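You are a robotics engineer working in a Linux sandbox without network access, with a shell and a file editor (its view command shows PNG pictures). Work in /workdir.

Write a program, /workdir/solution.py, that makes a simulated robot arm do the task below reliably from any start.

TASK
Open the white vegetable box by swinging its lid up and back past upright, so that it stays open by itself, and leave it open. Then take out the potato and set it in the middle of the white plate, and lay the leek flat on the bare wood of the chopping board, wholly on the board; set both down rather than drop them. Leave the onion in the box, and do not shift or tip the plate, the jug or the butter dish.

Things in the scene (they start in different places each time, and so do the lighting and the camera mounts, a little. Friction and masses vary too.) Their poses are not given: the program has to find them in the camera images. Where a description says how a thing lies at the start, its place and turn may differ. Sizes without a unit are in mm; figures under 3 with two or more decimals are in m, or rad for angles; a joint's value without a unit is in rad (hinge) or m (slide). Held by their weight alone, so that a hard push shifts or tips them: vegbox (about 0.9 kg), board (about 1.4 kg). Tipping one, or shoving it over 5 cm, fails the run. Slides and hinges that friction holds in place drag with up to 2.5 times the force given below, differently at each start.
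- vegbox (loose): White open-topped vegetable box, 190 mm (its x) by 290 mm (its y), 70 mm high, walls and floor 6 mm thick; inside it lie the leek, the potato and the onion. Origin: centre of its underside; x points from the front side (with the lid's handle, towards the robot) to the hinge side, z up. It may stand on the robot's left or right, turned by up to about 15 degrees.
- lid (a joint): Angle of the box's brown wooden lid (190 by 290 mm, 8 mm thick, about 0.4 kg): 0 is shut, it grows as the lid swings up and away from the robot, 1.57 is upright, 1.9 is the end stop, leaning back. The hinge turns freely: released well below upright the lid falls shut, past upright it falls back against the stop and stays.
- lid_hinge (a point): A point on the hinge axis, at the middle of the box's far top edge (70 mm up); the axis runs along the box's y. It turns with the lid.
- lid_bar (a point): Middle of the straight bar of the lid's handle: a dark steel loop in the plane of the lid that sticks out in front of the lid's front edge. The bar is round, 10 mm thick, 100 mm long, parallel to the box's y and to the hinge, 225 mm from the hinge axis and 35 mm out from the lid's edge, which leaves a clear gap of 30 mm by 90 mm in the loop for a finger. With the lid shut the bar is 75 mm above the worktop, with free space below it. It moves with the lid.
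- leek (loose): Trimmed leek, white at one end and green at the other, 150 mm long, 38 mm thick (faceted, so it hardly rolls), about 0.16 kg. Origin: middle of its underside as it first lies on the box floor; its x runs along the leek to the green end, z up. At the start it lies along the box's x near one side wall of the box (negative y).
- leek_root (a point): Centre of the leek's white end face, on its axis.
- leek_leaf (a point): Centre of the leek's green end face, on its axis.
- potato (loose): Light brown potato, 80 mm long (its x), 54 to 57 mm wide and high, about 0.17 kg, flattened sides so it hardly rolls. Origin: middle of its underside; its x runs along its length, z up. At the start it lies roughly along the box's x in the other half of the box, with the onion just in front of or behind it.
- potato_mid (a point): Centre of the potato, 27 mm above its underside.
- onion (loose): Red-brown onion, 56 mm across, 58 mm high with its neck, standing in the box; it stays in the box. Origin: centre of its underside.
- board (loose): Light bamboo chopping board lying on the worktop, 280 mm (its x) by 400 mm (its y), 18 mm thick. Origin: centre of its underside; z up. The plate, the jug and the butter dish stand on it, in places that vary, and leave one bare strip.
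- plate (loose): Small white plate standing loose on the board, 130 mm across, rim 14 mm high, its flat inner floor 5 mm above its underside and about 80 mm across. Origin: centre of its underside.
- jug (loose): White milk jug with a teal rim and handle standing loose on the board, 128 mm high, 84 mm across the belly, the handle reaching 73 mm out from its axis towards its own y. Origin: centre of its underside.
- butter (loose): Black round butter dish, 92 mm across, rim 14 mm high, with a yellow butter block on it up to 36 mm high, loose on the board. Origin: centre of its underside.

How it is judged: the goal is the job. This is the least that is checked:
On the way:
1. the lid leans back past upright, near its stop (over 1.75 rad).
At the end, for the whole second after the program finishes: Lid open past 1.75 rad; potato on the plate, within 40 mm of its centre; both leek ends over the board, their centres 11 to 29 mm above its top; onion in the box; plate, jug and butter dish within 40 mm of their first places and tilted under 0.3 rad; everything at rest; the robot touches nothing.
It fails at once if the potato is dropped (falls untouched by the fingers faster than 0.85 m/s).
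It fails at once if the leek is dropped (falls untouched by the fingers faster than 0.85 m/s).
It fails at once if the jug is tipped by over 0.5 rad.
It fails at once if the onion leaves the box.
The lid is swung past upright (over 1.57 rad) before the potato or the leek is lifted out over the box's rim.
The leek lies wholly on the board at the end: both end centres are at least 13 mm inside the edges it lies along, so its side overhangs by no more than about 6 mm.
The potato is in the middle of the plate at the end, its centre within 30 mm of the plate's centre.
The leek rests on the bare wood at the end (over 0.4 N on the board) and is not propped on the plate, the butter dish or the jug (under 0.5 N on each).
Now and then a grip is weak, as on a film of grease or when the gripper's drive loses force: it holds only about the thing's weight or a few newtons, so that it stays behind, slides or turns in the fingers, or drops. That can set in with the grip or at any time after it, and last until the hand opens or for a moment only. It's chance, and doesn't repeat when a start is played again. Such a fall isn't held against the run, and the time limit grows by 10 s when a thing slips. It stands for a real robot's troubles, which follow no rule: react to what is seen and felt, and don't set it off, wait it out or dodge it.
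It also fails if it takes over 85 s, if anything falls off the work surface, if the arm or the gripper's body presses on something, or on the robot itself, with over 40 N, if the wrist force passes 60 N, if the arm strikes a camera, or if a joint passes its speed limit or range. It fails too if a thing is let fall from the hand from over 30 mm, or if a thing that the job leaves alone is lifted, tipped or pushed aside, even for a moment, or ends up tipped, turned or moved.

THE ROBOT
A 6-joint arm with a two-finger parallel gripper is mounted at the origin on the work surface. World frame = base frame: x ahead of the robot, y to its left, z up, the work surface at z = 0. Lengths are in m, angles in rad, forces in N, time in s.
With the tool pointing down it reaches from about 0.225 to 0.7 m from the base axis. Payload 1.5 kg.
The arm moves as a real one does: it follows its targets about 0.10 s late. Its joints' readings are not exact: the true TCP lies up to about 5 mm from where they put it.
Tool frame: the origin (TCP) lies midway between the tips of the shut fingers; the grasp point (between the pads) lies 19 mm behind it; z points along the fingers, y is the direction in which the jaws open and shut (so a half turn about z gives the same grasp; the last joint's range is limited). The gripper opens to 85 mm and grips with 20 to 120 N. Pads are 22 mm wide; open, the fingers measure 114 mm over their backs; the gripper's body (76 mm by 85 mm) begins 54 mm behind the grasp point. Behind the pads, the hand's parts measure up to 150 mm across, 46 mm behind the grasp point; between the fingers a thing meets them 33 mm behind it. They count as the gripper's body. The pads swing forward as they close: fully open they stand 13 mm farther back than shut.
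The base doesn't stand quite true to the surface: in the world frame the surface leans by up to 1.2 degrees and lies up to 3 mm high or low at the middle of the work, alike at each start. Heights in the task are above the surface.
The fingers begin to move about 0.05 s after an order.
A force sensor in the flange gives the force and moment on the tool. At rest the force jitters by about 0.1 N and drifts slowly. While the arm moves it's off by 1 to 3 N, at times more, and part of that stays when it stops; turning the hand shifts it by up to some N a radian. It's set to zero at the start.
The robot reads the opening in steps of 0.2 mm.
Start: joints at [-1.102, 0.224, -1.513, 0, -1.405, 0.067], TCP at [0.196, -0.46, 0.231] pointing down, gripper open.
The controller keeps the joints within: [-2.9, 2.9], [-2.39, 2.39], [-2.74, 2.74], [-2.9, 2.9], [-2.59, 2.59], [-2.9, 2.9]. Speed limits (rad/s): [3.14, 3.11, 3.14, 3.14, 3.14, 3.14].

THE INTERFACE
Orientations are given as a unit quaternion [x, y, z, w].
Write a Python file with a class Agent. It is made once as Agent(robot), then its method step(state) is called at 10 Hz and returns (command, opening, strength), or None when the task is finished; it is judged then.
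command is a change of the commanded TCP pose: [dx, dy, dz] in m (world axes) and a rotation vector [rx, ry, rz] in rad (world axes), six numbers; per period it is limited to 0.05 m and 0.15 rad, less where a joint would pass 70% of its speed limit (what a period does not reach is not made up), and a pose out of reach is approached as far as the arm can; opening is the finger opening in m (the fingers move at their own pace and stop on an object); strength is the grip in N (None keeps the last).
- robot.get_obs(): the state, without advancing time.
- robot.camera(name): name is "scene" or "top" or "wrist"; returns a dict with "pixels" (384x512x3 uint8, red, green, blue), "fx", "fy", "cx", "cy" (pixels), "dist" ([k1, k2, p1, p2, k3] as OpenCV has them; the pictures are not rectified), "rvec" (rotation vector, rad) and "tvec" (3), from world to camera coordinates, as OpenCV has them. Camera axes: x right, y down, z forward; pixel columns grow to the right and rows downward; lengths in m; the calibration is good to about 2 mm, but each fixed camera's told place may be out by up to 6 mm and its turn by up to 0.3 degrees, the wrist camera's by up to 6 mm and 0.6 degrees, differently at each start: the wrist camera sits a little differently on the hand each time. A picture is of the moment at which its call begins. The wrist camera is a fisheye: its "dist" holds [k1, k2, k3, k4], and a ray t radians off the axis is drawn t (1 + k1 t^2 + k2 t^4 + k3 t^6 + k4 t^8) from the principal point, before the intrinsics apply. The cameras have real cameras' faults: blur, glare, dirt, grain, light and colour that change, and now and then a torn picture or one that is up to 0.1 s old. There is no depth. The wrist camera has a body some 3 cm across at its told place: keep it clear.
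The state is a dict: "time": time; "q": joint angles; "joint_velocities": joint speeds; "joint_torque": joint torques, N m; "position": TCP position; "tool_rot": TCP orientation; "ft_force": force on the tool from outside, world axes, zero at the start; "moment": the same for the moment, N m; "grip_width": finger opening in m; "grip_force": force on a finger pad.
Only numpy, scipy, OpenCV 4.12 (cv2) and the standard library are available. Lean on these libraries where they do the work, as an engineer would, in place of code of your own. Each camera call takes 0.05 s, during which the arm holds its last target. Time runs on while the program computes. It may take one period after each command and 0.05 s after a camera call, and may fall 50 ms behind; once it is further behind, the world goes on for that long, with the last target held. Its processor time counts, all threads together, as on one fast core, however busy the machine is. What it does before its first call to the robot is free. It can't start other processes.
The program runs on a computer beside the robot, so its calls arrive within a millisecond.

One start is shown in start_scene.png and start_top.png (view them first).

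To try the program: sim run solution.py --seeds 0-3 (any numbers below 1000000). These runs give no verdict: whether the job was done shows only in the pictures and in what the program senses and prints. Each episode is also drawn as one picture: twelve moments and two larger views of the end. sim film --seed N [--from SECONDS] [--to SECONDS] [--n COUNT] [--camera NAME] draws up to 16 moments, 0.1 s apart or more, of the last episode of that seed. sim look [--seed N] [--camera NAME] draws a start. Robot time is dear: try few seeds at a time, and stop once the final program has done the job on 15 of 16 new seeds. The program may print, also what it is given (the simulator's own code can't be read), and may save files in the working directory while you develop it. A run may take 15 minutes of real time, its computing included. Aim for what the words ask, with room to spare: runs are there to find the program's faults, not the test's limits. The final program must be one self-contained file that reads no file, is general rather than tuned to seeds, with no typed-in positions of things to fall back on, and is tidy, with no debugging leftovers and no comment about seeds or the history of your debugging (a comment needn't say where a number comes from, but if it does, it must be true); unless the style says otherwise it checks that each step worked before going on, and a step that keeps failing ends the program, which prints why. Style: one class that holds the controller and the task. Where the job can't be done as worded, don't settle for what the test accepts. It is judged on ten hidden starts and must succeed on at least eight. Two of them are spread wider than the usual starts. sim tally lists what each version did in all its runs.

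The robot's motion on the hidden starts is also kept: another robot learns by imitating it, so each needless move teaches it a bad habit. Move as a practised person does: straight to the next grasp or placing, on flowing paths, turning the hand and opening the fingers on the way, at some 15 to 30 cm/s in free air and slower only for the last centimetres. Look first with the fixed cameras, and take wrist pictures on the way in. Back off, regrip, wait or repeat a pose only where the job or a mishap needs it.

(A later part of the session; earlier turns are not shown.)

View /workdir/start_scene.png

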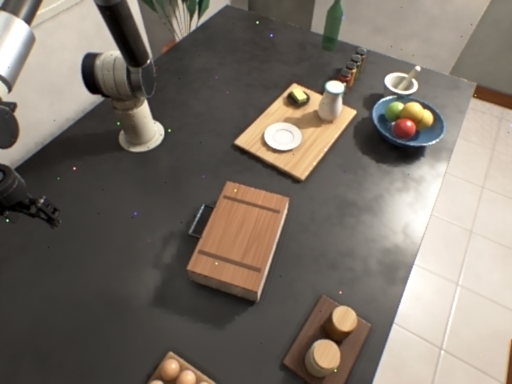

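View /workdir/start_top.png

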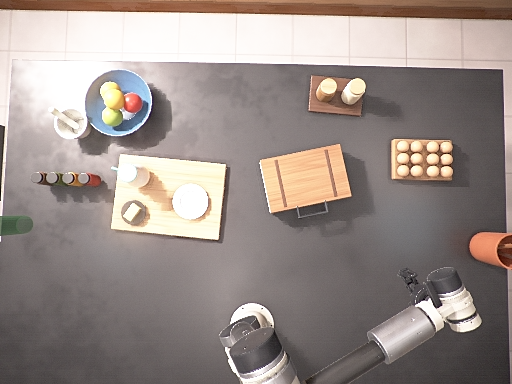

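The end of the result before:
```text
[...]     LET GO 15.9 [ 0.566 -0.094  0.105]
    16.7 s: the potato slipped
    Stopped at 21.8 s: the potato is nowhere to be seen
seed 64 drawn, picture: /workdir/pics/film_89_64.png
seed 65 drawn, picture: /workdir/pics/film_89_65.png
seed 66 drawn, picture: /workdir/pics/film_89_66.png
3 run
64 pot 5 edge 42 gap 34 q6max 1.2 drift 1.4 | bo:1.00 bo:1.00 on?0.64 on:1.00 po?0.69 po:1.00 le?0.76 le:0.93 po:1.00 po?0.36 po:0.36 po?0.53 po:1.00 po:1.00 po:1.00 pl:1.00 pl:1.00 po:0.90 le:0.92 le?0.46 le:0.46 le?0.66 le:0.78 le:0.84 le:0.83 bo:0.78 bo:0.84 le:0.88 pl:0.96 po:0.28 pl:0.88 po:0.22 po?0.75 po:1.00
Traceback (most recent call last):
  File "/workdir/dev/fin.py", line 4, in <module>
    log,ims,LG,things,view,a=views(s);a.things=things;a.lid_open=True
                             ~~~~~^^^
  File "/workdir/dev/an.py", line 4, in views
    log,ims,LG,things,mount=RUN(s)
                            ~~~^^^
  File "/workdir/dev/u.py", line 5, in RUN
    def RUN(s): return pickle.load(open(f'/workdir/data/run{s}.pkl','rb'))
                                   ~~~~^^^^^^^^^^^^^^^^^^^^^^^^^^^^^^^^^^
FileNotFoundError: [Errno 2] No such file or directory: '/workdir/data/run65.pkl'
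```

```bash
cd /workdir && sim film --seed 65 --from 27.8 --to 35.6 --n 16 --camera wrist; sim film --seed 65 --from 27.8 --to 35.6 --n 16 --camera scene; sim film --seed 66 --from 15.6 --to 22 --n 12 --camera scene
```

View /workdir/pics/film_89_65.png

View /workdir/pics/film_89_66.png

```text
picture: /workdir/pics/part_0_65.png
picture: /workdir/pics/part_1_65.png
picture: /workdir/pics/part_2_66.png
```

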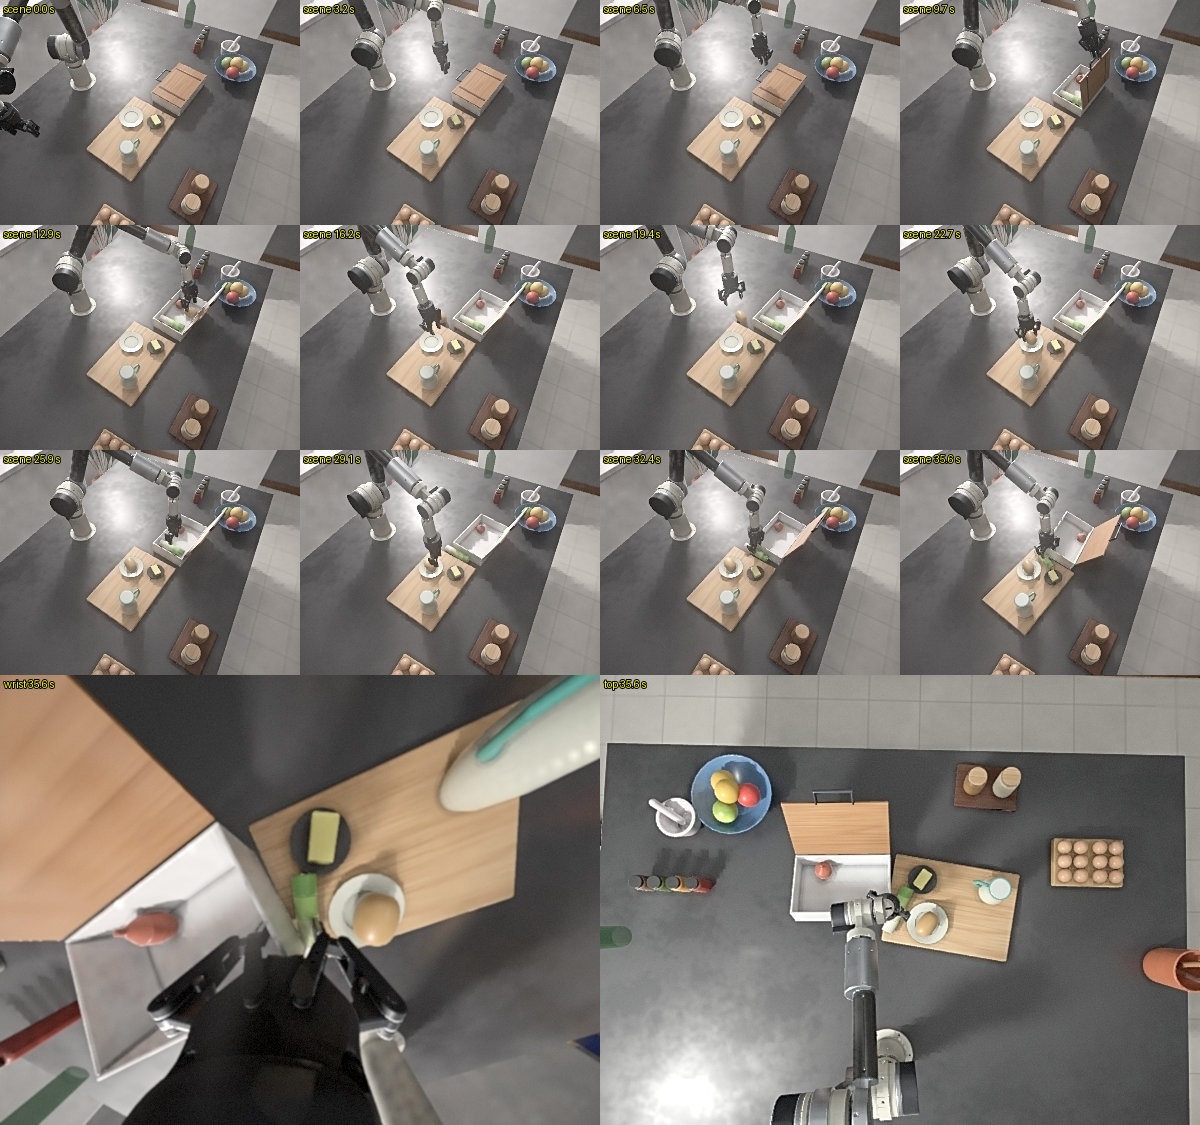

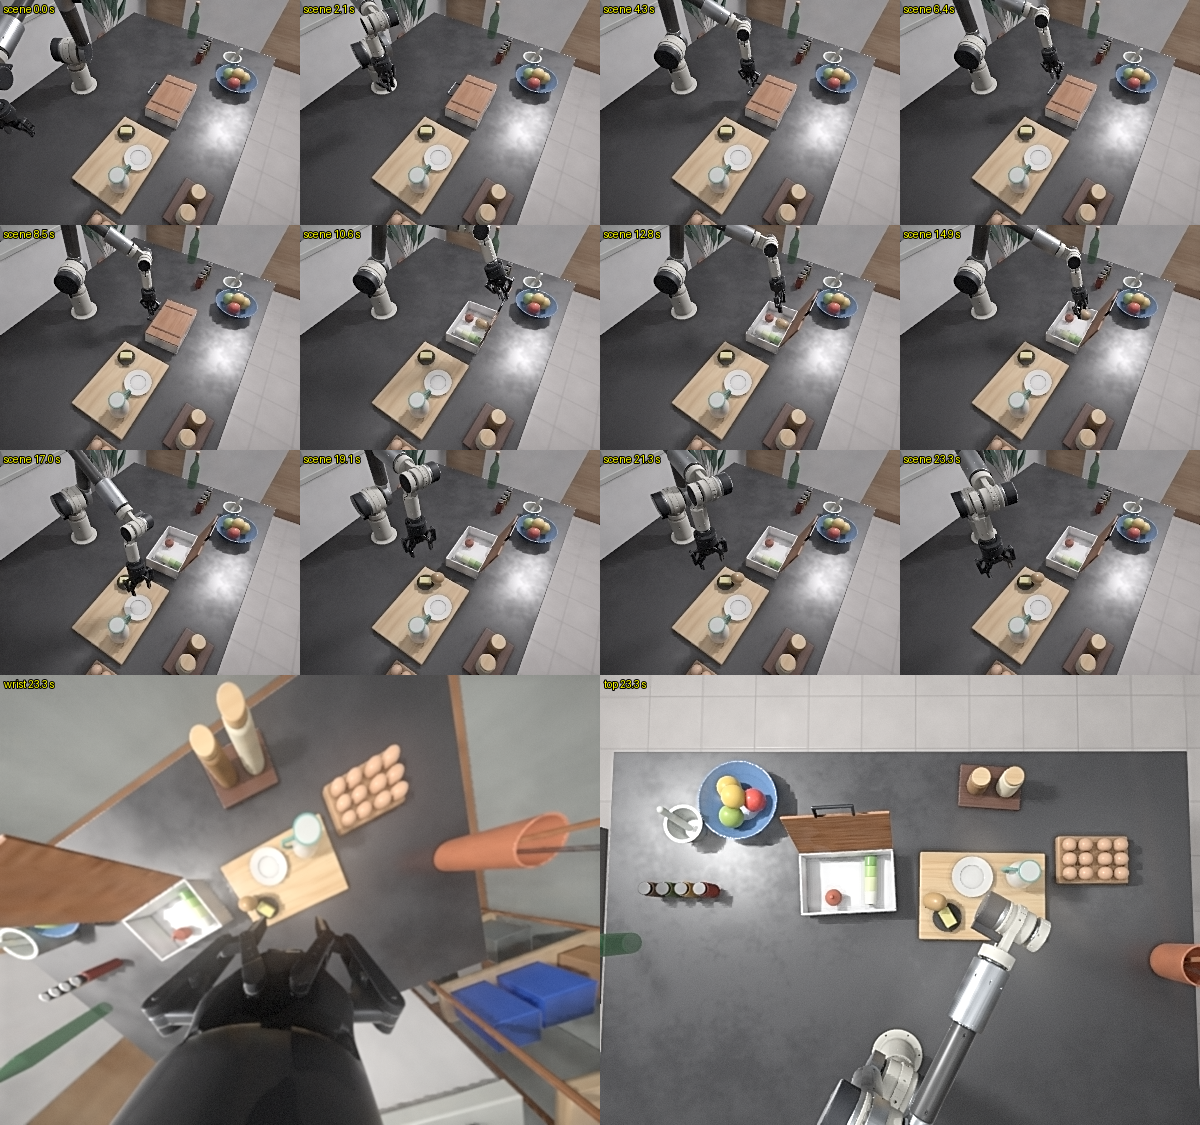

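View /workdir/pics/part_0_65.png

```bash
cd /workdir/dev && cat u.py an.py; python3 - <<'E'
from an import *
for s in ('66','64'):
    log,ims,LG,things,view,a=views(s)
    for kind,n,k,p0,p,q,_ in LG:
        if ims[k][0]=='wrist' and n=='potato': print(s,kind,k,'%.1f'%ims[k][1]['time'],p.round(3),round(q,2))
    print({k:v.round(3) for k,v in things.items()})
E
```

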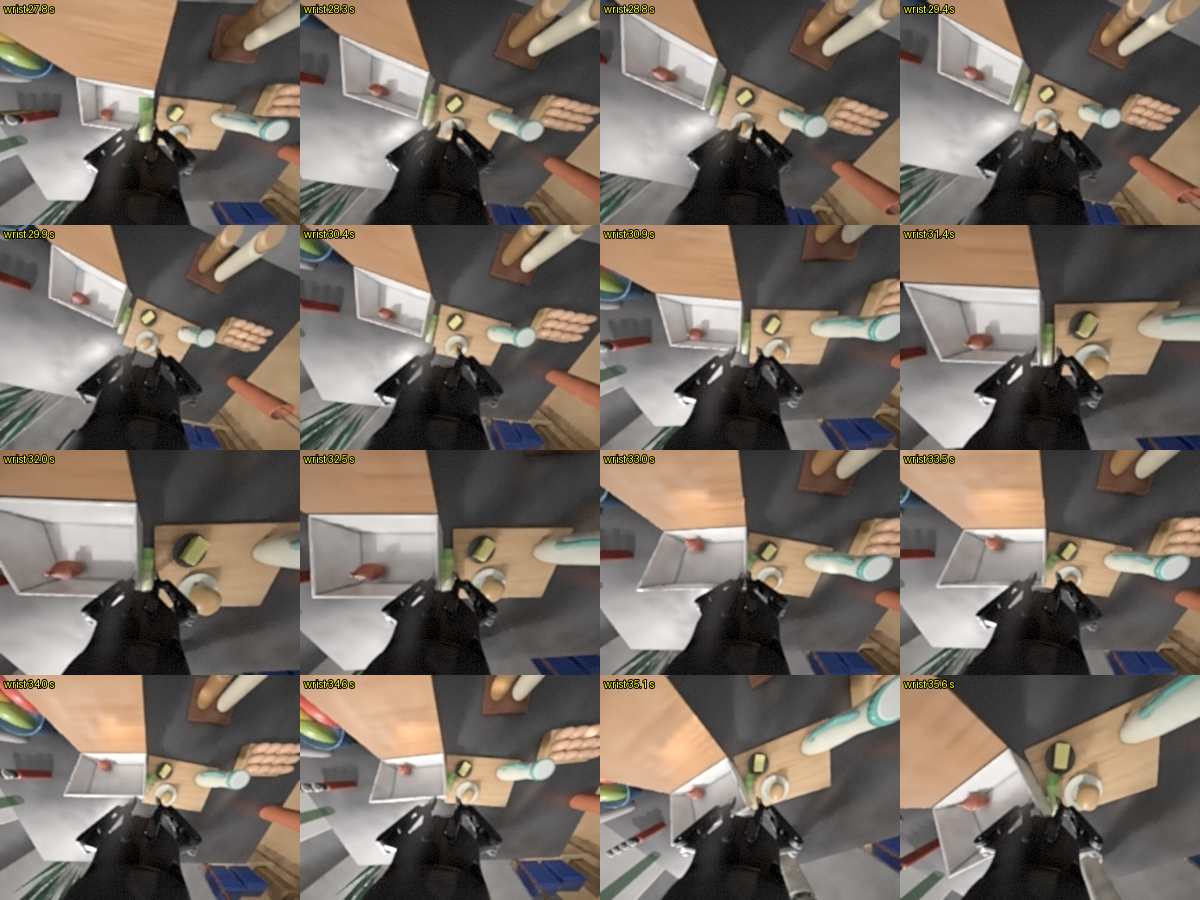

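```text
import pickle,cv2,numpy as np,sys,time
sys.path.insert(0,'/workdir')
np.set_printoptions(precision=4,suppress=True,linewidth=220)
def L(s): return pickle.load(open(f'/workdir/data/s{s:03d}.pkl','rb'))
def RUN(s): return pickle.load(open(f'/workdir/data/run{s}.pkl','rb'))
def mont(ims,n,name):
    h=max(i.shape[0] for i in ims);w=max(i.shape[1] for i in ims)
    ims=[np.pad(i if i.ndim==3 else np.dstack([i]*3),((0,h-i.shape[0]),(0,w-i.shape[1]),(0,0))) for i in ims]
    while len(ims)%n: ims.append(ims[0]*0)
    cv2.imwrite('/workdir/pics/'+name+'.png',np.vstack([np.hstack(ims[i:i+n]) for i in range(0,len(ims),n)])[...,::-1].astype(np.uint8))
def up(i,f): return cv2.resize(i,None,fx=f,fy=f,interpolation=cv2.INTER_CUBIC)
class Fake:
    def __init__(s,ims): s.q=list(ims); s.st=ims[0][1]
    def camera(s,n):
        i=[k for k,x in enumerate(s.q) if x[0]==n][0]; _,s.st,c=s.q.pop(i); return c
    def get_obs(s): return s.st
def draw(S,view,things,f=2,img=None):
    im=np.exp(view.colour);im=im-im.min();im=up(np.uint8(np.clip(im/np.percentile(im,99),0,1)**.8*255),f)
    im[up(view.clear,f)==0]//=2
    for n,p in things.items():
        lk=S.LOOKS[n];eye=S.into_frame(p,-view.turn.T@view.shift)
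        P,_=S.along(np.vstack([S.silhouette(a,eye) for a in lk.parts]),lk.spacing)
        for q in S.project(view,S.from_frame(p,P)): cv2.circle(im,tuple(np.int32((q+.5)*f-.5+.5)),1 if f>1.5 else 0,(255,0,255),-1)
    return im
from u import *
import solution as S
def views(s):
    log,ims,LG,things,mount=RUN(s)
    a=S.Agent(Fake([i[:3] for i in ims]*1));a.state=log[0][0];a.calibrate_wrist()
    def view(k):
        a.robot=Fake([ims[k][:3]]);a.state=ims[k][1];a.load=ims[k][3];return a.picture(ims[k][0])
    return log,ims,LG,things,view,a
def plot(log,name):
    W,H=1900,170;T=np.array([l[0]['time'] for l in log]);P=np.array([l[0]['position'] for l in log])
    v=np.r_[0,np.linalg.norm(np.diff(P,axis=0),axis=1)/np.diff(T)]
    F=np.array([l[0]['ft_force'] for l in log]);Q=np.array([l[0]['q'] for l in log])
    rows=[(v[:,None],0,.35,'speed'),(P[:,2:],0,.35,'z'),(F,-12,20,'F'),(np.array([[l[0]['grip_width'],l[0]['grip_force']/400] for l in log]),0,.09,'grip'),(Q,-2.9,2.9,'q')]
    o=[]
    for d,lo,hi,n in rows:
        im=np.full((H,W,3),255,np.uint8);X=T/T[-1]*(W-1)
        for t in range(int(T[-1])+1): x=int(t/T[-1]*(W-1));cv2.line(im,(x,0),(x,H),(225,225,225));cv2.putText(im,str(t),(x,H-3),0,.35,(0,0,0))
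        for c,col in zip(d.T,[(255,0,0),(0,160,0),(0,0,255),(200,150,0),(200,0,200),(0,180,180)]): cv2.polylines(im,[np.int32(np.c_[X,H-1-(c-lo)/(hi-lo)*(H-1)])],False,col,1,cv2.LINE_AA)
        cv2.putText(im,f'{n} {lo}..{hi}',(2,12),0,.45,(0,0,0));im[-1]=0;o.append(im)
    return np.vstack(o)
if __name__=='__main__':
  o=[];pl=[]
  for s in sys.argv[1:]:
    log,ims,LG,things,view,a=views(s);print('seed',s,'mount',a.mount,'cpu',[(round(l[0]['time'],1),round(l[3],2)) for l in log if l[3]>.06])
    by={}
    for kind,n,k,p0,p,q,_ in LG:
        if ims[k][0]!='wrist': continue
        print(' ',kind,n,'t=%.1f'%ims[k][1]['time'],p,'' if p0 is None else ((p-p0)*[1e3,1e3,1e3,100]).round(1),round(q,2))
        if kind=='refine': by.setdefault(k,{})[n]=p
    for k in range(len(ims)):
        if ims[k][0]=='wrist' and k>0: o.append(draw(S,view(k),by.get(k,{}),1.6)[60:520,160:660])
    pl.append(plot(log,s))
  mont(o,4,'a');mont(pl,1,'b')
66 search 9 11.0 [0.58  0.201 0.006 0.07 ] 0.73
66 refine 9 11.0 [ 0.58   0.2    0.006 -0.016] 1.0
66 refine 10 13.1 [ 0.581  0.201  0.004 -0.019] 0.86
66 search 12 17.8 [ 0.614 -0.318  0.01   1.571] 0.41
66 refine 12 17.8 [ 0.611 -0.32   0.018  1.586] 0.42
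66 search 14 19.0 [ 0.406 -0.094  0.01   0.262] 0.45
66 refine 14 19.0 [ 0.414 -0.1    0.018  0.142] 0.39
66 search 16 20.2 [ 0.602 -0.094  0.01   0.   ] 0.37
66 refine 16 20.2 [ 0.599 -0.094  0.018 -0.018] 0.38
66 search 18 21.8 [ 0.394 -0.418  0.01   1.571] 0.39
66 refine 18 21.8 [ 0.4   -0.411  0.018  1.563] 0.42
{'board': array([ 0.5  , -0.277,  0.   , -0.011]), 'box': array([0.537, 0.155, 0.   , 0.07 ]), 'plate': array([ 0.559, -0.241,  0.018,  0.   ]), 'jug': array([ 0.565, -0.385,  0.018,  1.571]), 'butter': array([ 0.433, -0.16 ,  0.018,  0.   ]), 'onion': array([0.492, 0.205, 0.006, 0.07 ]), 'leek': array([ 0.547,  0.089,  0.006, -0.002]), 'potato': array([ 0.562, -0.19 ,  0.023, -0.461])}
64 search 7 10.6 [ 0.401  0.369  0.006 -0.071] 0.69
64 refine 7 10.6 [ 0.403  0.368  0.006 -0.059] 1.0
64 refine 8 12.8 [ 0.404  0.371  0.006 -0.069] 1.0
64 search 10 18.0 [ 0.609 -0.263  0.01   1.309] 0.36
64 refine 10 18.0 [ 0.604 -0.275  0.018  1.461] 0.36
64 search 12 19.2 [0.417 0.025 0.01  2.356] 0.53
64 refine 12 19.2 [0.413 0.034 0.    2.234] 1.0
64 refine 13 20.5 [0.413 0.029 0.011 2.32 ] 1.0
64 refine 14 20.5 [0.413 0.029 0.009 2.32 ] 1.0
64 refine 16 25.1 [ 0.544 -0.203  0.023  2.347] 0.9
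64 refine 26 41.2 [ 0.541 -0.202  0.024  2.349] 0.28
64 refine 27 41.2 [ 0.541 -0.202  0.024  2.349] 0.22
64 search 29 42.8 [ 0.544 -0.199  0.01   2.356] 0.75
64 refine 29 42.8 [ 0.543 -0.2    0.023  2.335] 1.0
{'board': array([ 0.495, -0.265,  0.   ,  0.028]), 'box': array([ 0.436,  0.305,  0.   , -0.071]), 'plate': array([ 0.542, -0.205,  0.018,  0.   ]), 'jug': array([ 0.566, -0.364,  0.018,  1.833]), 'butter': array([ 0.422, -0.148,  0.018,  0.   ]), 'onion': array([ 0.485,  0.373,  0.006, -0.071]), 'leek': array([ 0.446, -0.332,  0.018,  5.143]), 'potato': array([ 0.543, -0.2  ,  0.023,  2.335])}
```

```bash
cd /workdir/dev && python3 - <<'E'
from an import *
log,ims,LG,things,view,a=views('66')
o=[];t=[];u=[]
for k in (12,14,16,18):
    v=view(k);c=S.project(v,np.array([[.48,-.13,.03]]))[0].astype(int)
    crop=lambda im:up(np.pad(im,((90,90),(90,90))+((0,0),)*(im.ndim-2))[c[1]+30:c[1]+150,c[0]+30:c[0]+150],4)
    o.append(crop(ims[k][2]['pixels']))
    r,g,b=cv2.split(v.colour)
    T=S.LOOKS['potato'].tone(r,g,b);t.append(crop(np.uint8(np.clip(T*400+80,0,255))))
    T=(r-b)-1.0*g+g.mean();u.append(crop(np.uint8(np.clip(T*150+128,0,255))))
for k in (-2,-1):
    v=view(len(ims)+k);c=S.project(v,np.array([[.48,-.13,.03]]))[0].astype(int)
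    u.append(up(ims[k][2]['pixels'][c[1]-40:c[1]+40,c[0]-40:c[0]+40],6))
mont(o+t+u,4,'a')
E
```

View /workdir/pics/a.png

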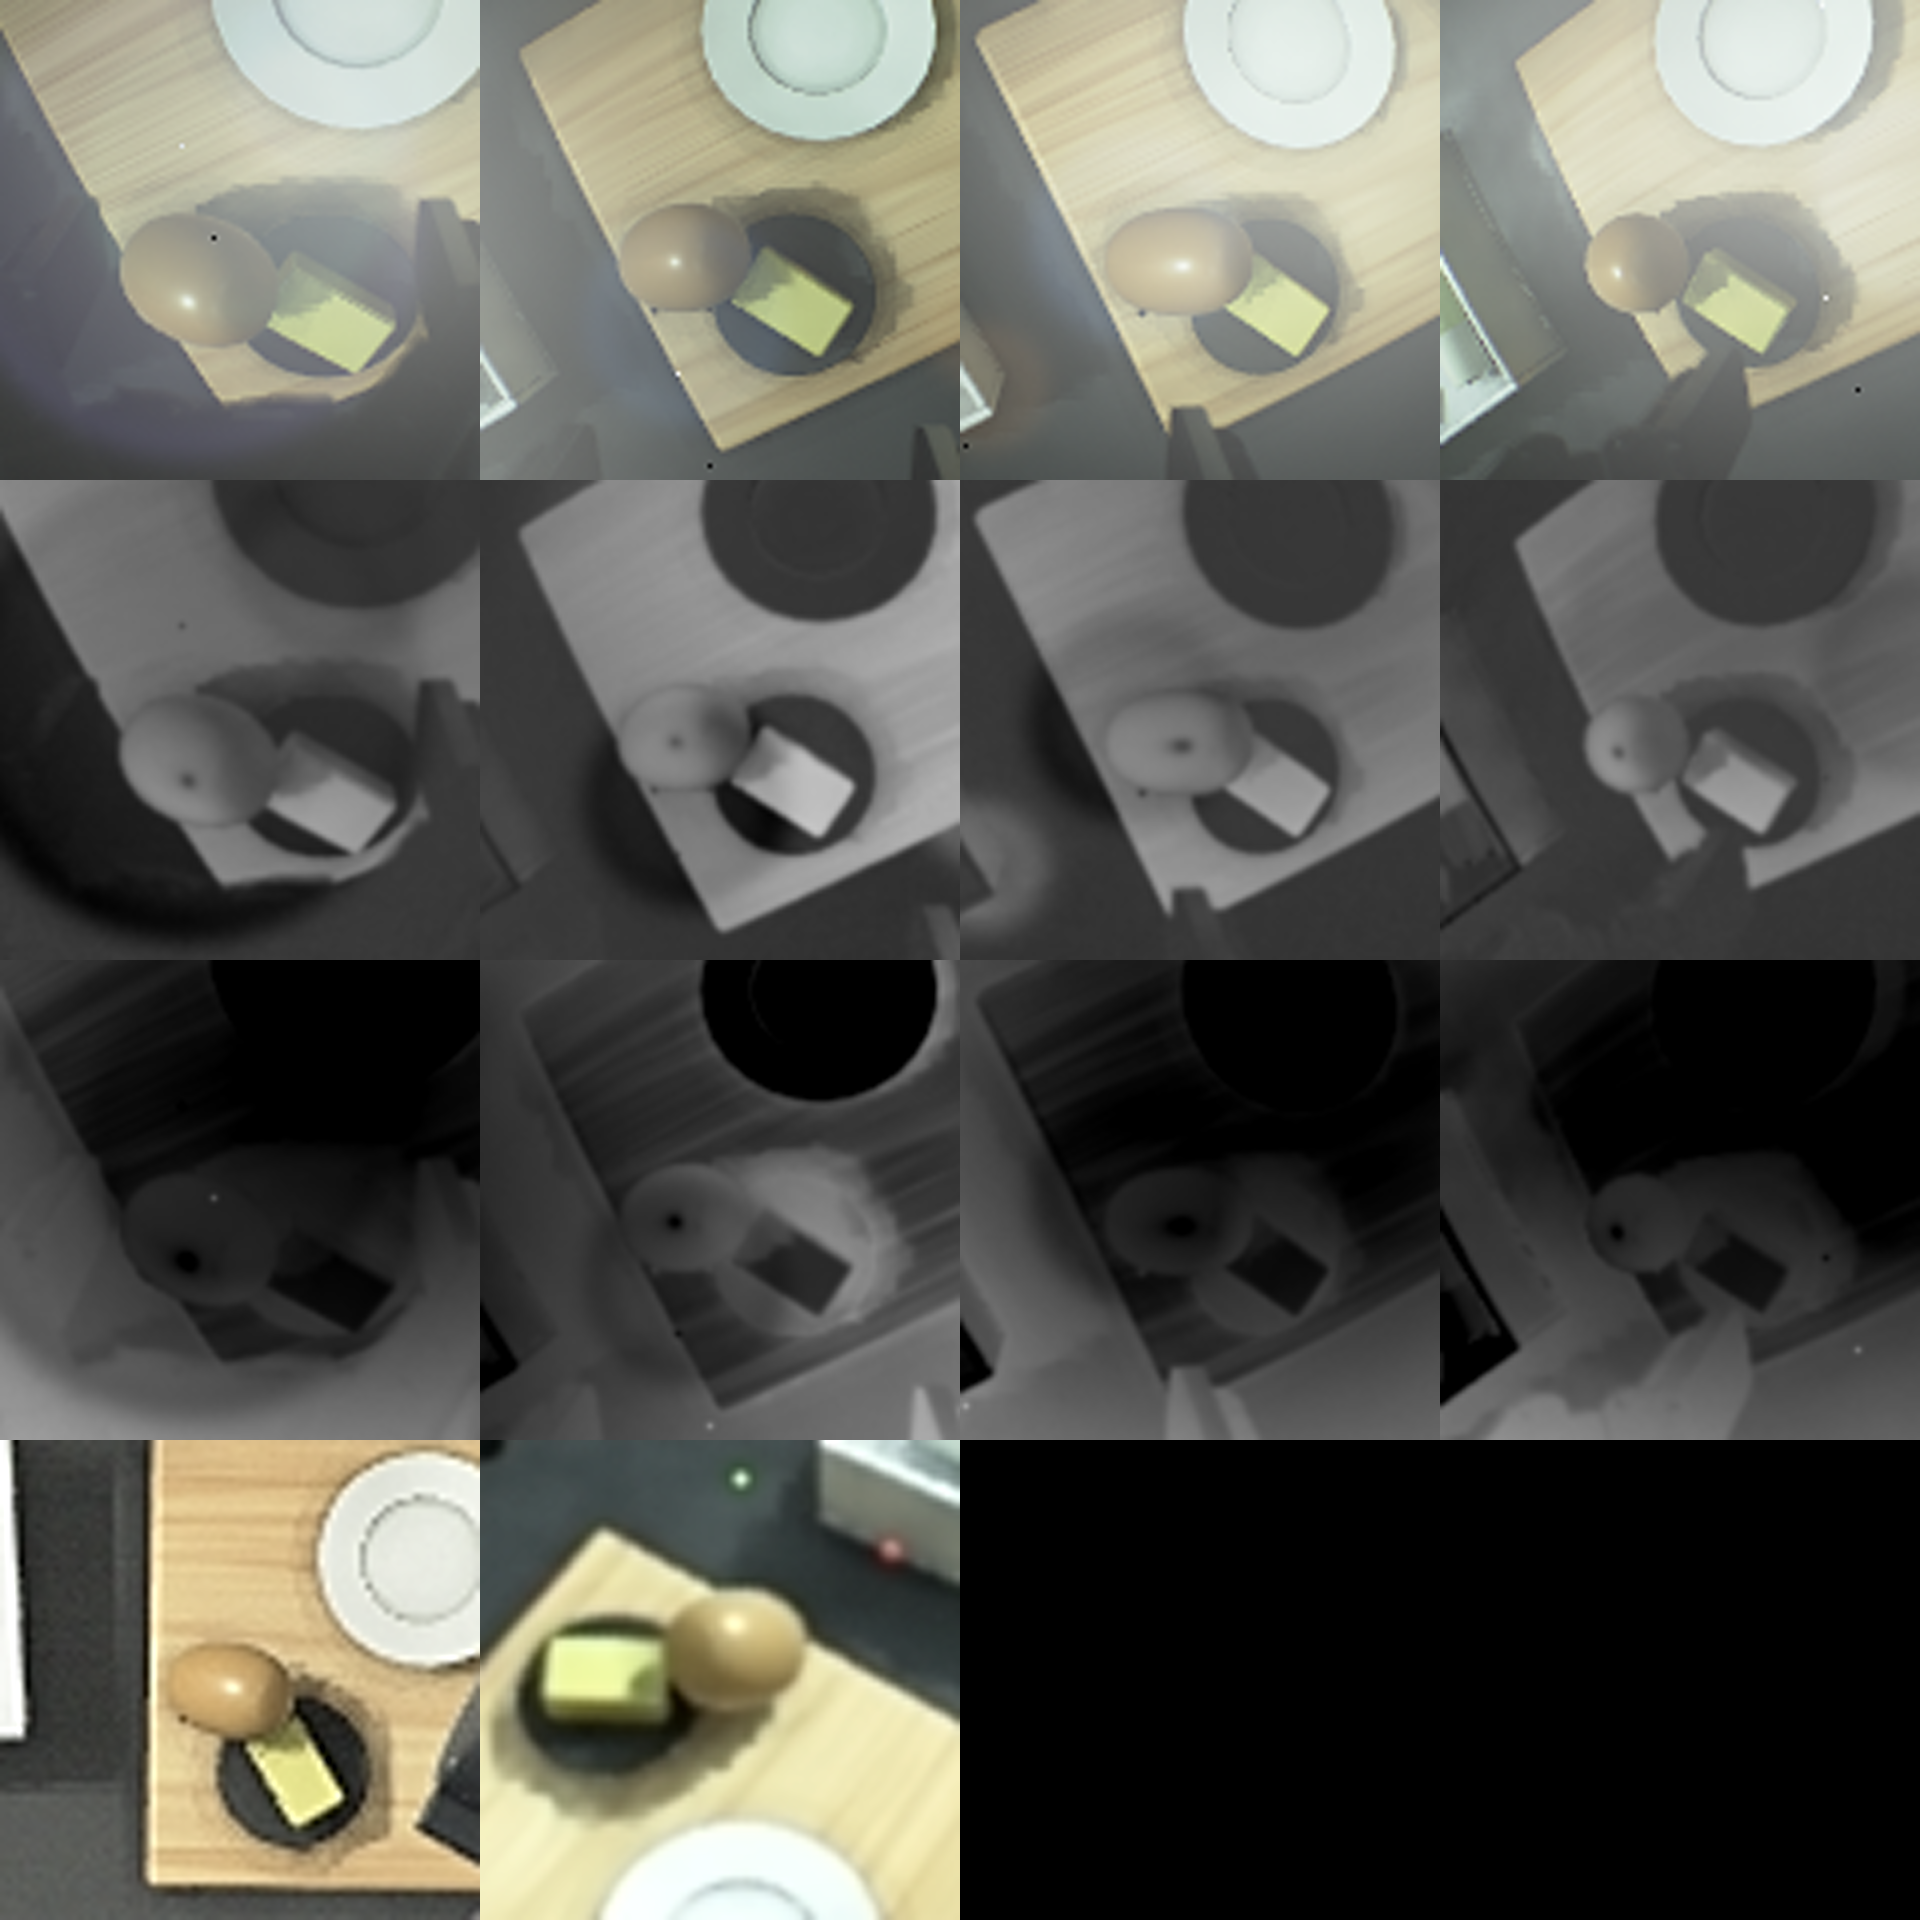

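```bash
cd /workdir && sim film --seed 65 --from 31.2 --to 33.4 --n 12 --camera scene; sim film --seed 65 --from 31.2 --to 33.4 --n 12 --camera wrist; ls data/run*
```

```text
picture: /workdir/pics/part_3_65.png
picture: /workdir/pics/part_4_65.png
data/run0.pkl
data/run1.pkl
data/run10.pkl
data/run11.pkl
data/run12.pkl
data/run13.pkl
data/run15.pkl
data/run17.pkl
data/run2.pkl
data/run21.pkl
data/run3.pkl
data/run4.pkl
data/run5.pkl
data/run6.pkl
data/run60.pkl
data/run61.pkl
data/run62.pkl
data/run63.pkl
data/run64.pkl
data/run66.pkl
data/run7.pkl
data/run8.pkl
data/run9.pkl
```

View /workdir/pics/part_3_65.png

View /workdir/pics/part_4_65.png

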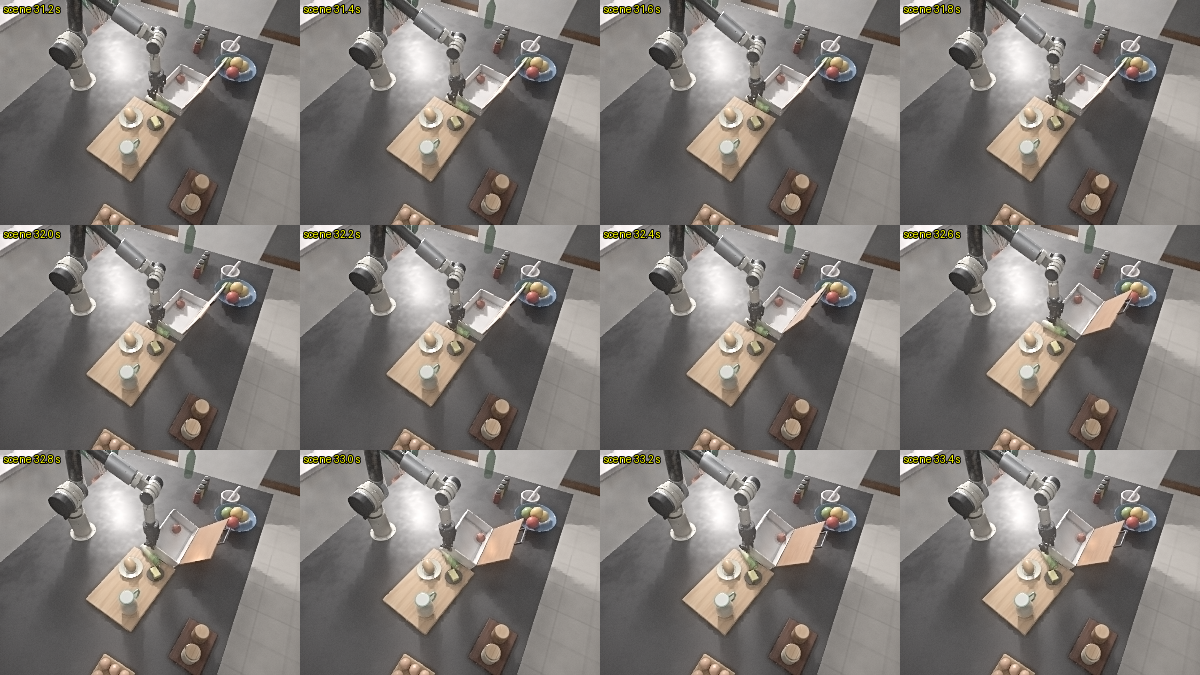

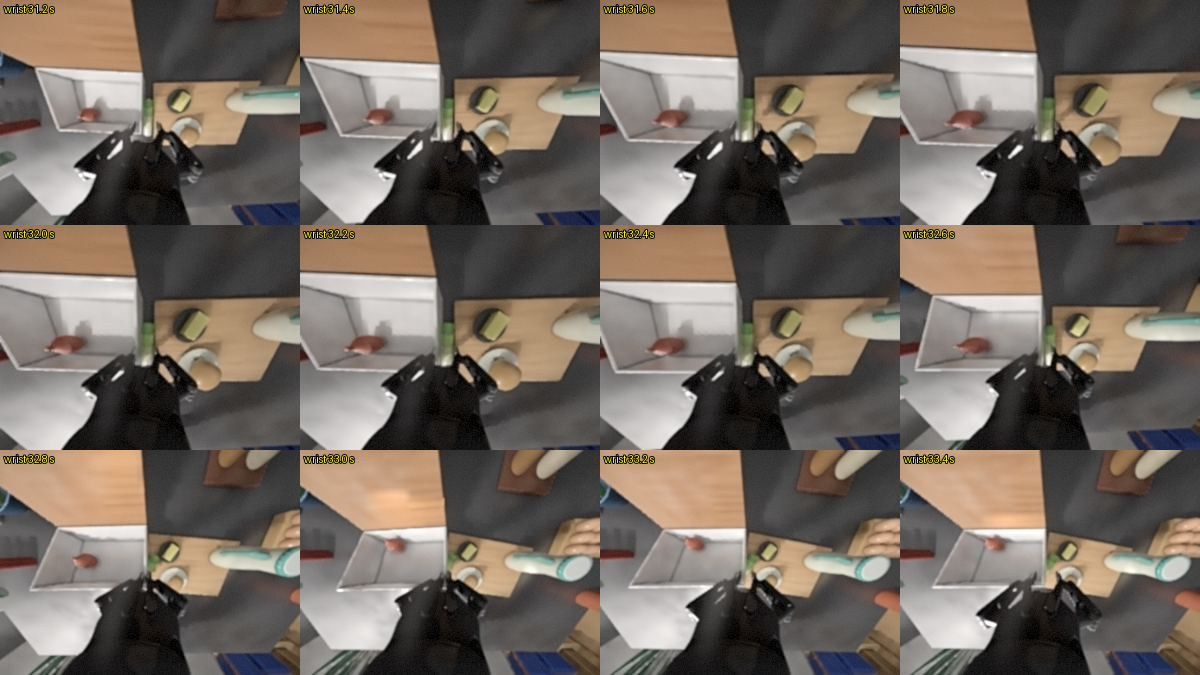

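```bash
cd /workdir/dev && cat > t5.py <<'E'
from an import *
import glob,re
from multiprocessing import Pool
D=[]
for f in sorted(glob.glob('../data/run*.pkl')):
    s=re.findall(r'\d+',f)[-1]
    log,ims,LG,things,view,a=views(s)
    print(s,sorted({round(l[0]['grip_width']*1e3) for l in log if l[0]['grip_force']>15}),end='; ')
    for kind,n,k,p0,p,q,_ in LG:
        if kind=='refine' and n=='potato' and q>.5 and ims[k][0]=='wrist':
            a.things=things;z=a.support(p);p=p.copy()
            D.append((s,k,{0:'top',.006:'box',.018:'wood'}.get(z,'plate'),p,view(k),ims[k][1]['position'][2],things))
    if s=='66':
        for k in (12,14,16,18): D.append((s,k,'lean',np.array([.476,-.121,.028,1.3]),view(k),.2,things))
print();print([(d[0],d[1],d[2],round(d[5],2)) for d in D if d[2] in('wood','top')])
T={'now':lambda r,g,b:g-b-.6*np.abs(r-g-.1)}
for lam in (.2,.35,.5):
  for mu in (0,.5,1):
    T[lam,mu]=lambda r,g,b,lam=lam,mu=mu:g-b-.6*np.abs(r-g-.1)-lam*g+mu*np.minimum(r-g,.3)
def ev(key):
    S.LOOKS['potato'].tone=T[key];R={}
    for s,k,c,p,v,z,things in D:
        sh=S.refine('potato',v,p,(.01,.01,.01,.3))[1];m=f=np.nan
        if z>.12:
            a=S.Agent(None);a.things={n:q for n,q in things.items() if n not in('potato','leek')};a.lid_open=True
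            pl=S.level_grid(p,.18,.004,p[2]);d=np.linalg.norm(pl[...,:2]-p[:2],axis=-1)
            m=S.search('potato',[v],pl,S.YAWS['potato'],d>.015)[1];f=S.search('potato',[v],pl,S.YAWS['potato'],(d<.04)|(a.distance(pl*[1,1,0]+[0,0,.046])<.008))[1]
        R.setdefault(c,[]).append((sh,m,m-f))
    return str(key)+' '+' | '.join('%s sh %.2f/%.2f m %.2f d %.2f/%.2f'%(c,np.min(np.array(x)[:,0]),np.mean(np.array(x)[:,0]),np.nanmin(np.r_[np.array(x)[:,1],9]),np.nanmin(np.r_[np.array(x)[:,2],9]),np.nanmean(np.array(x)[:,2])) for c,x in sorted(R.items()))
print('\n'.join(Pool(4).map(ev,list(T))))
E
python3 t5.py 2>&1 | grep -v Warn
```

```text
0 [9, 37, 54]; 1 [9, 37, 54]; 10 [9, 37, 54]; 11 [9, 37, 38, 54]; 12 [9, 37, 54]; 13 [9, 37, 54]; 15 [9, 37, 54]; 17 [9, 37, 38, 54]; 2 [9, 37, 54]; 21 [9, 37, 53, 54]; 3 [9, 37, 54]; 4 [9, 37, 54, 56, 57]; 5 [9, 37, 54]; 6 [9, 37, 54]; 60 [9, 37, 54]; 61 [9, 37, 54]; 62 [9, 37, 54]; 63 [9, 37, 54]; 64 [9, 37, 54]; 66 [9, 54]; 7 [9, 37, 54]; 8 [9, 37, 54]; 9 [9, 37, 53, 54]; 
[('0', 11, 'wood', np.float64(0.17)), ('0', 13, 'wood', np.float64(0.26)), ('0', 15, 'wood', np.float64(0.25)), ('15', 12, 'top', np.float64(0.18)), ('15', 13, 'top', np.float64(0.11)), ('15', 14, 'top', np.float64(0.11)), ('17', 10, 'top', np.float64(0.17)), ('17', 11, 'top', np.float64(0.12)), ('21', 10, 'top', np.float64(0.17)), ('21', 11, 'top', np.float64(0.11)), ('4', 9, 'top', np.float64(0.18)), ('4', 10, 'top', np.float64(0.15)), ('4', 11, 'top', np.float64(0.11)), ('4', 13, 'top', np.float64(0.18)), ('4', 14, 'top', np.float64(0.15)), ('4', 15, 'top', np.float64(0.11)), ('4', 17, 'top', np.float64(0.18)), ('4', 18, 'top', np.float64(0.15)), ('4', 19, 'top', np.float64(0.11)), ('5', 10, 'top', np.float64(0.17)), ('5', 11, 'top', np.float64(0.13)), ('5', 12, 'top', np.float64(0.11)), ('64', 12, 'top', np.float64(0.26)), ('64', 13, 'top', np.float64(0.11)), ('64', 14, 'top', np.float64(0.11))]
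now box sh 0.86/0.99 m 0.55 d 0.13/0.23 | lean sh 0.20/0.24 m 0.19 d -0.21/-0.17 | plate sh 0.83/0.93 m 0.64 d 0.21/0.29 | top sh 0.89/0.99 m 0.54 d 0.10/0.29 | wood sh 0.49/0.62 m 0.42 d 0.08/0.14
(0.2, 0) box sh 0.86/0.98 m 0.54 d 0.01/0.19 | lean sh 0.11/0.23 m 0.23 d -0.14/-0.11 | plate sh 0.81/0.92 m 0.63 d 0.30/0.36 | top sh 0.77/0.94 m 0.46 d 0.04/0.22 | wood sh 0.51/0.62 m 0.46 d 0.07/0.14
(0.2, 0.5) box sh 0.84/0.98 m 0.61 d 0.19/0.31 | lean sh 0.23/0.35 m 0.28 d -0.12/-0.06 | plate sh 0.80/0.92 m 0.67 d 0.27/0.32 | top sh 0.77/0.95 m 0.51 d 0.10/0.25 | wood sh 0.56/0.65 m 0.47 d 0.09/0.14
(0.2, 1) box sh 0.79/0.99 m 0.65 d 0.24/0.37 | lean sh 0.25/0.45 m 0.32 d -0.09/-0.04 | plate sh 0.79/0.93 m 0.71 d 0.28/0.31 | top sh 0.83/0.96 m 0.54 d 0.09/0.26 | wood sh 0.53/0.62 m 0.48 d 0.10/0.12
(0.35, 0) box sh 0.76/0.95 m 0.52 d -0.02/0.15 | lean sh 0.11/0.20 m 0.24 d -0.19/-0.12 | plate sh 0.82/0.92 m 0.63 d 0.28/0.33 | top sh 0.74/0.87 m 0.34 d -0.09/0.04 | wood sh 0.53/0.64 m 0.40 d 0.00/0.04
(0.35, 0.5) box sh 0.77/0.96 m 0.57 d 0.12/0.27 | lean sh 0.28/0.43 m 0.30 d -0.15/-0.07 | plate sh 0.82/0.92 m 0.67 d 0.31/0.34 | top sh 0.62/0.91 m 0.44 d 0.08/0.15 | wood sh 0.53/0.68 m 0.44 d 0.03/0.06
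(0.35, 1) box sh 0.79/0.97 m 0.61 d 0.15/0.33 | lean sh 0.30/0.54 m 0.34 d -0.12/-0.03 | plate sh 0.82/0.92 m 0.71 d 0.27/0.32 | top sh 0.76/0.94 m 0.50 d 0.12/0.20 | wood sh 0.53/0.68 m 0.45 d 0.05/0.07
(0.5, 0) box sh 0.70/0.89 m 0.43 d -0.08/0.09 | lean sh 0.02/0.28 m 0.22 d -0.26/-0.16 | plate sh 0.76/0.90 m 0.62 d 0.19/0.28 | top sh 0.53/0.71 m 0.26 d -0.25/-0.12 | wood sh 0.49/0.58 m 0.26 d -0.21/-0.09
(0.5, 0.5) box sh 0.76/0.92 m 0.51 d 0.07/0.22 | lean sh 0.17/0.44 m 0.29 d -0.19/-0.09 | plate sh 0.80/0.92 m 0.66 d 0.24/0.30 | top sh 0.72/0.88 m 0.35 d -0.11/-0.02 | wood sh 0.53/0.65 m 0.31 d -0.16/-0.05
(0.5, 1) box sh 0.74/0.94 m 0.56 d 0.10/0.29 | lean sh 0.38/0.56 m 0.34 d -0.15/-0.03 | plate sh 0.82/0.92 m 0.70 d 0.27/0.31 | top sh 0.66/0.90 m 0.41 d -0.02/0.09 | wood sh 0.56/0.68 m 0.34 d -0.13/-0.02
```

```bash
cd /workdir/dev && python3 - <<'E'
s=open('t5.py').read()
a=s.index('for lam in');b=s.index('def ev')
s=s[:a]+'''for lam in (.1,.2,.3):
  for k in (.7,1.2,2):
   for c in (.2,.3):
    T[lam,k,c]=lambda r,g,b,lam=lam,k=k,c=c:g-b-k*np.abs(r-g-c)-lam*g
'''+s[b:]
open('t5.py','w').write(s)
E
python3 t5.py 2>&1 | grep -v Warn | tail -19
```

```text
now box sh 0.86/0.99 m 0.55 d 0.13/0.23 | lean sh 0.20/0.24 m 0.19 d -0.21/-0.17 | plate sh 0.83/0.93 m 0.64 d 0.21/0.29 | top sh 0.89/0.99 m 0.54 d 0.10/0.29 | wood sh 0.49/0.62 m 0.42 d 0.08/0.14
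(0.1, 0.7, 0.2) box sh 0.88/0.99 m 0.58 d 0.17/0.26 | lean sh 0.18/0.23 m 0.23 d -0.16/-0.12 | plate sh 0.83/0.94 m 0.66 d 0.24/0.30 | top sh 0.86/0.96 m 0.54 d 0.13/0.28 | wood sh 0.49/0.64 m 0.49 d 0.10/0.15
(0.1, 0.7, 0.3) box sh 0.88/0.99 m 0.58 d 0.17/0.26 | lean sh 0.18/0.23 m 0.23 d -0.16/-0.12 | plate sh 0.83/0.93 m 0.66 d 0.24/0.30 | top sh 0.86/0.96 m 0.54 d 0.13/0.27 | wood sh 0.49/0.64 m 0.49 d 0.10/0.15
(0.1, 1.2, 0.2) box sh 0.86/0.99 m 0.63 d 0.27/0.36 | lean sh 0.23/0.34 m 0.27 d -0.13/-0.08 | plate sh 0.83/0.93 m 0.69 d 0.24/0.29 | top sh 0.86/0.96 m 0.55 d 0.11/0.29 | wood sh 0.56/0.66 m 0.49 d 0.11/0.14
(0.1, 1.2, 0.3) box sh 0.86/0.99 m 0.63 d 0.22/0.35 | lean sh 0.23/0.34 m 0.27 d -0.13/-0.08 | plate sh 0.83/0.93 m 0.69 d 0.24/0.29 | top sh 0.86/0.97 m 0.55 d 0.12/0.27 | wood sh 0.56/0.66 m 0.49 d 0.11/0.14
(0.1, 2, 0.2) box sh 0.84/0.99 m 0.69 d 0.25/0.40 | lean sh 0.34/0.49 m 0.33 d -0.10/-0.05 | plate sh 0.84/0.93 m 0.74 d 0.24/0.28 | top sh 0.86/0.97 m 0.57 d 0.10/0.29 | wood sh 0.58/0.67 m 0.50 d 0.07/0.12
(0.1, 2, 0.3) box sh 0.84/0.99 m 0.69 d 0.20/0.37 | lean sh 0.34/0.49 m 0.33 d -0.10/-0.05 | plate sh 0.84/0.93 m 0.74 d 0.24/0.28 | top sh 0.86/0.97 m 0.57 d 0.10/0.27 | wood sh 0.58/0.67 m 0.50 d 0.07/0.12
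(0.2, 0.7, 0.2) box sh 0.88/0.98 m 0.57 d 0.14/0.24 | lean sh 0.13/0.23 m 0.24 d -0.13/-0.10 | plate sh 0.80/0.94 m 0.66 d 0.27/0.32 | top sh 0.80/0.95 m 0.52 d 0.12/0.25 | wood sh 0.56/0.69 m 0.47 d 0.09/0.15
(0.2, 0.7, 0.3) box sh 0.88/0.98 m 0.57 d 0.15/0.24 | lean sh 0.13/0.23 m 0.24 d -0.13/-0.10 | plate sh 0.80/0.94 m 0.66 d 0.27/0.32 | top sh 0.80/0.95 m 0.52 d 0.13/0.23 | wood sh 0.56/0.69 m 0.47 d 0.09/0.15
(0.2, 1.2, 0.2) box sh 0.84/0.99 m 0.63 d 0.20/0.35 | lean sh 0.23/0.37 m 0.29 d -0.11/-0.06 | plate sh 0.83/0.94 m 0.69 d 0.26/0.30 | top sh 0.80/0.95 m 0.54 d 0.11/0.27 | wood sh 0.56/0.69 m 0.48 d 0.11/0.14
(0.2, 1.2, 0.3) box sh 0.84/0.99 m 0.63 d 0.17/0.34 | lean sh 0.23/0.37 m 0.29 d -0.11/-0.06 | plate sh 0.83/0.94 m 0.69 d 0.26/0.30 | top sh 0.80/0.95 m 0.54 d 0.11/0.25 | wood sh 0.56/0.69 m 0.48 d 0.11/0.14
(0.2, 2, 0.2) box sh 0.81/0.99 m 0.67 d 0.20/0.40 | lean sh 0.33/0.51 m 0.35 d -0.08/-0.02 | plate sh 0.83/0.93 m 0.74 d 0.25/0.28 | top sh 0.81/0.96 m 0.57 d 0.09/0.28 | wood sh 0.58/0.69 m 0.49 d 0.08/0.12
(0.2, 2, 0.3) box sh 0.81/0.99 m 0.67 d 0.17/0.36 | lean sh 0.33/0.51 m 0.35 d -0.08/-0.02 | plate sh 0.83/0.93 m 0.74 d 0.25/0.28 | top sh 0.83/0.96 m 0.57 d 0.09/0.25 | wood sh 0.58/0.69 m 0.49 d 0.08/0.12
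(0.3, 0.7, 0.2) box sh 0.81/0.97 m 0.56 d 0.08/0.22 | lean sh 0.16/0.25 m 0.26 d -0.17/-0.11 | plate sh 0.80/0.92 m 0.65 d 0.28/0.34 | top sh 0.87/0.96 m 0.49 d 0.07/0.20 | wood sh 0.53/0.68 m 0.45 d 0.09/0.09
(0.3, 0.7, 0.3) box sh 0.81/0.97 m 0.56 d 0.09/0.22 | lean sh 0.16/0.25 m 0.26 d -0.17/-0.11 | plate sh 0.80/0.92 m 0.65 d 0.28/0.34 | top sh 0.87/0.96 m 0.49 d 0.08/0.18 | wood sh 0.53/0.68 m 0.45 d 0.09/0.09
(0.3, 1.2, 0.2) box sh 0.86/0.97 m 0.60 d 0.15/0.32 | lean sh 0.25/0.40 m 0.30 d -0.13/-0.06 | plate sh 0.80/0.93 m 0.69 d 0.25/0.31 | top sh 0.76/0.95 m 0.53 d 0.11/0.23 | wood sh 0.51/0.67 m 0.46 d 0.10/0.10
(0.3, 1.2, 0.3) box sh 0.86/0.97 m 0.60 d 0.12/0.31 | lean sh 0.25/0.40 m 0.30 d -0.13/-0.06 | plate sh 0.80/0.93 m 0.69 d 0.25/0.31 | top sh 0.76/0.96 m 0.53 d 0.12/0.21 | wood sh 0.51/0.67 m 0.46 d 0.10/0.10
(0.3, 2, 0.2) box sh 0.77/0.98 m 0.64 d 0.16/0.38 | lean sh 0.35/0.56 m 0.36 d -0.09/-0.02 | plate sh 0.82/0.93 m 0.74 d 0.25/0.28 | top sh 0.80/0.95 m 0.57 d 0.08/0.25 | wood sh 0.58/0.69 m 0.47 d 0.07/0.10
(0.3, 2, 0.3) box sh 0.77/0.98 m 0.64 d 0.13/0.35 | lean sh 0.35/0.56 m 0.36 d -0.09/-0.02 | plate sh 0.82/0.93 m 0.74 d 0.25/0.28 | top sh 0.80/0.96 m 0.57 d 0.09/0.23 | wood sh 0.58/0.69 m 0.47 d 0.07/0.10
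```

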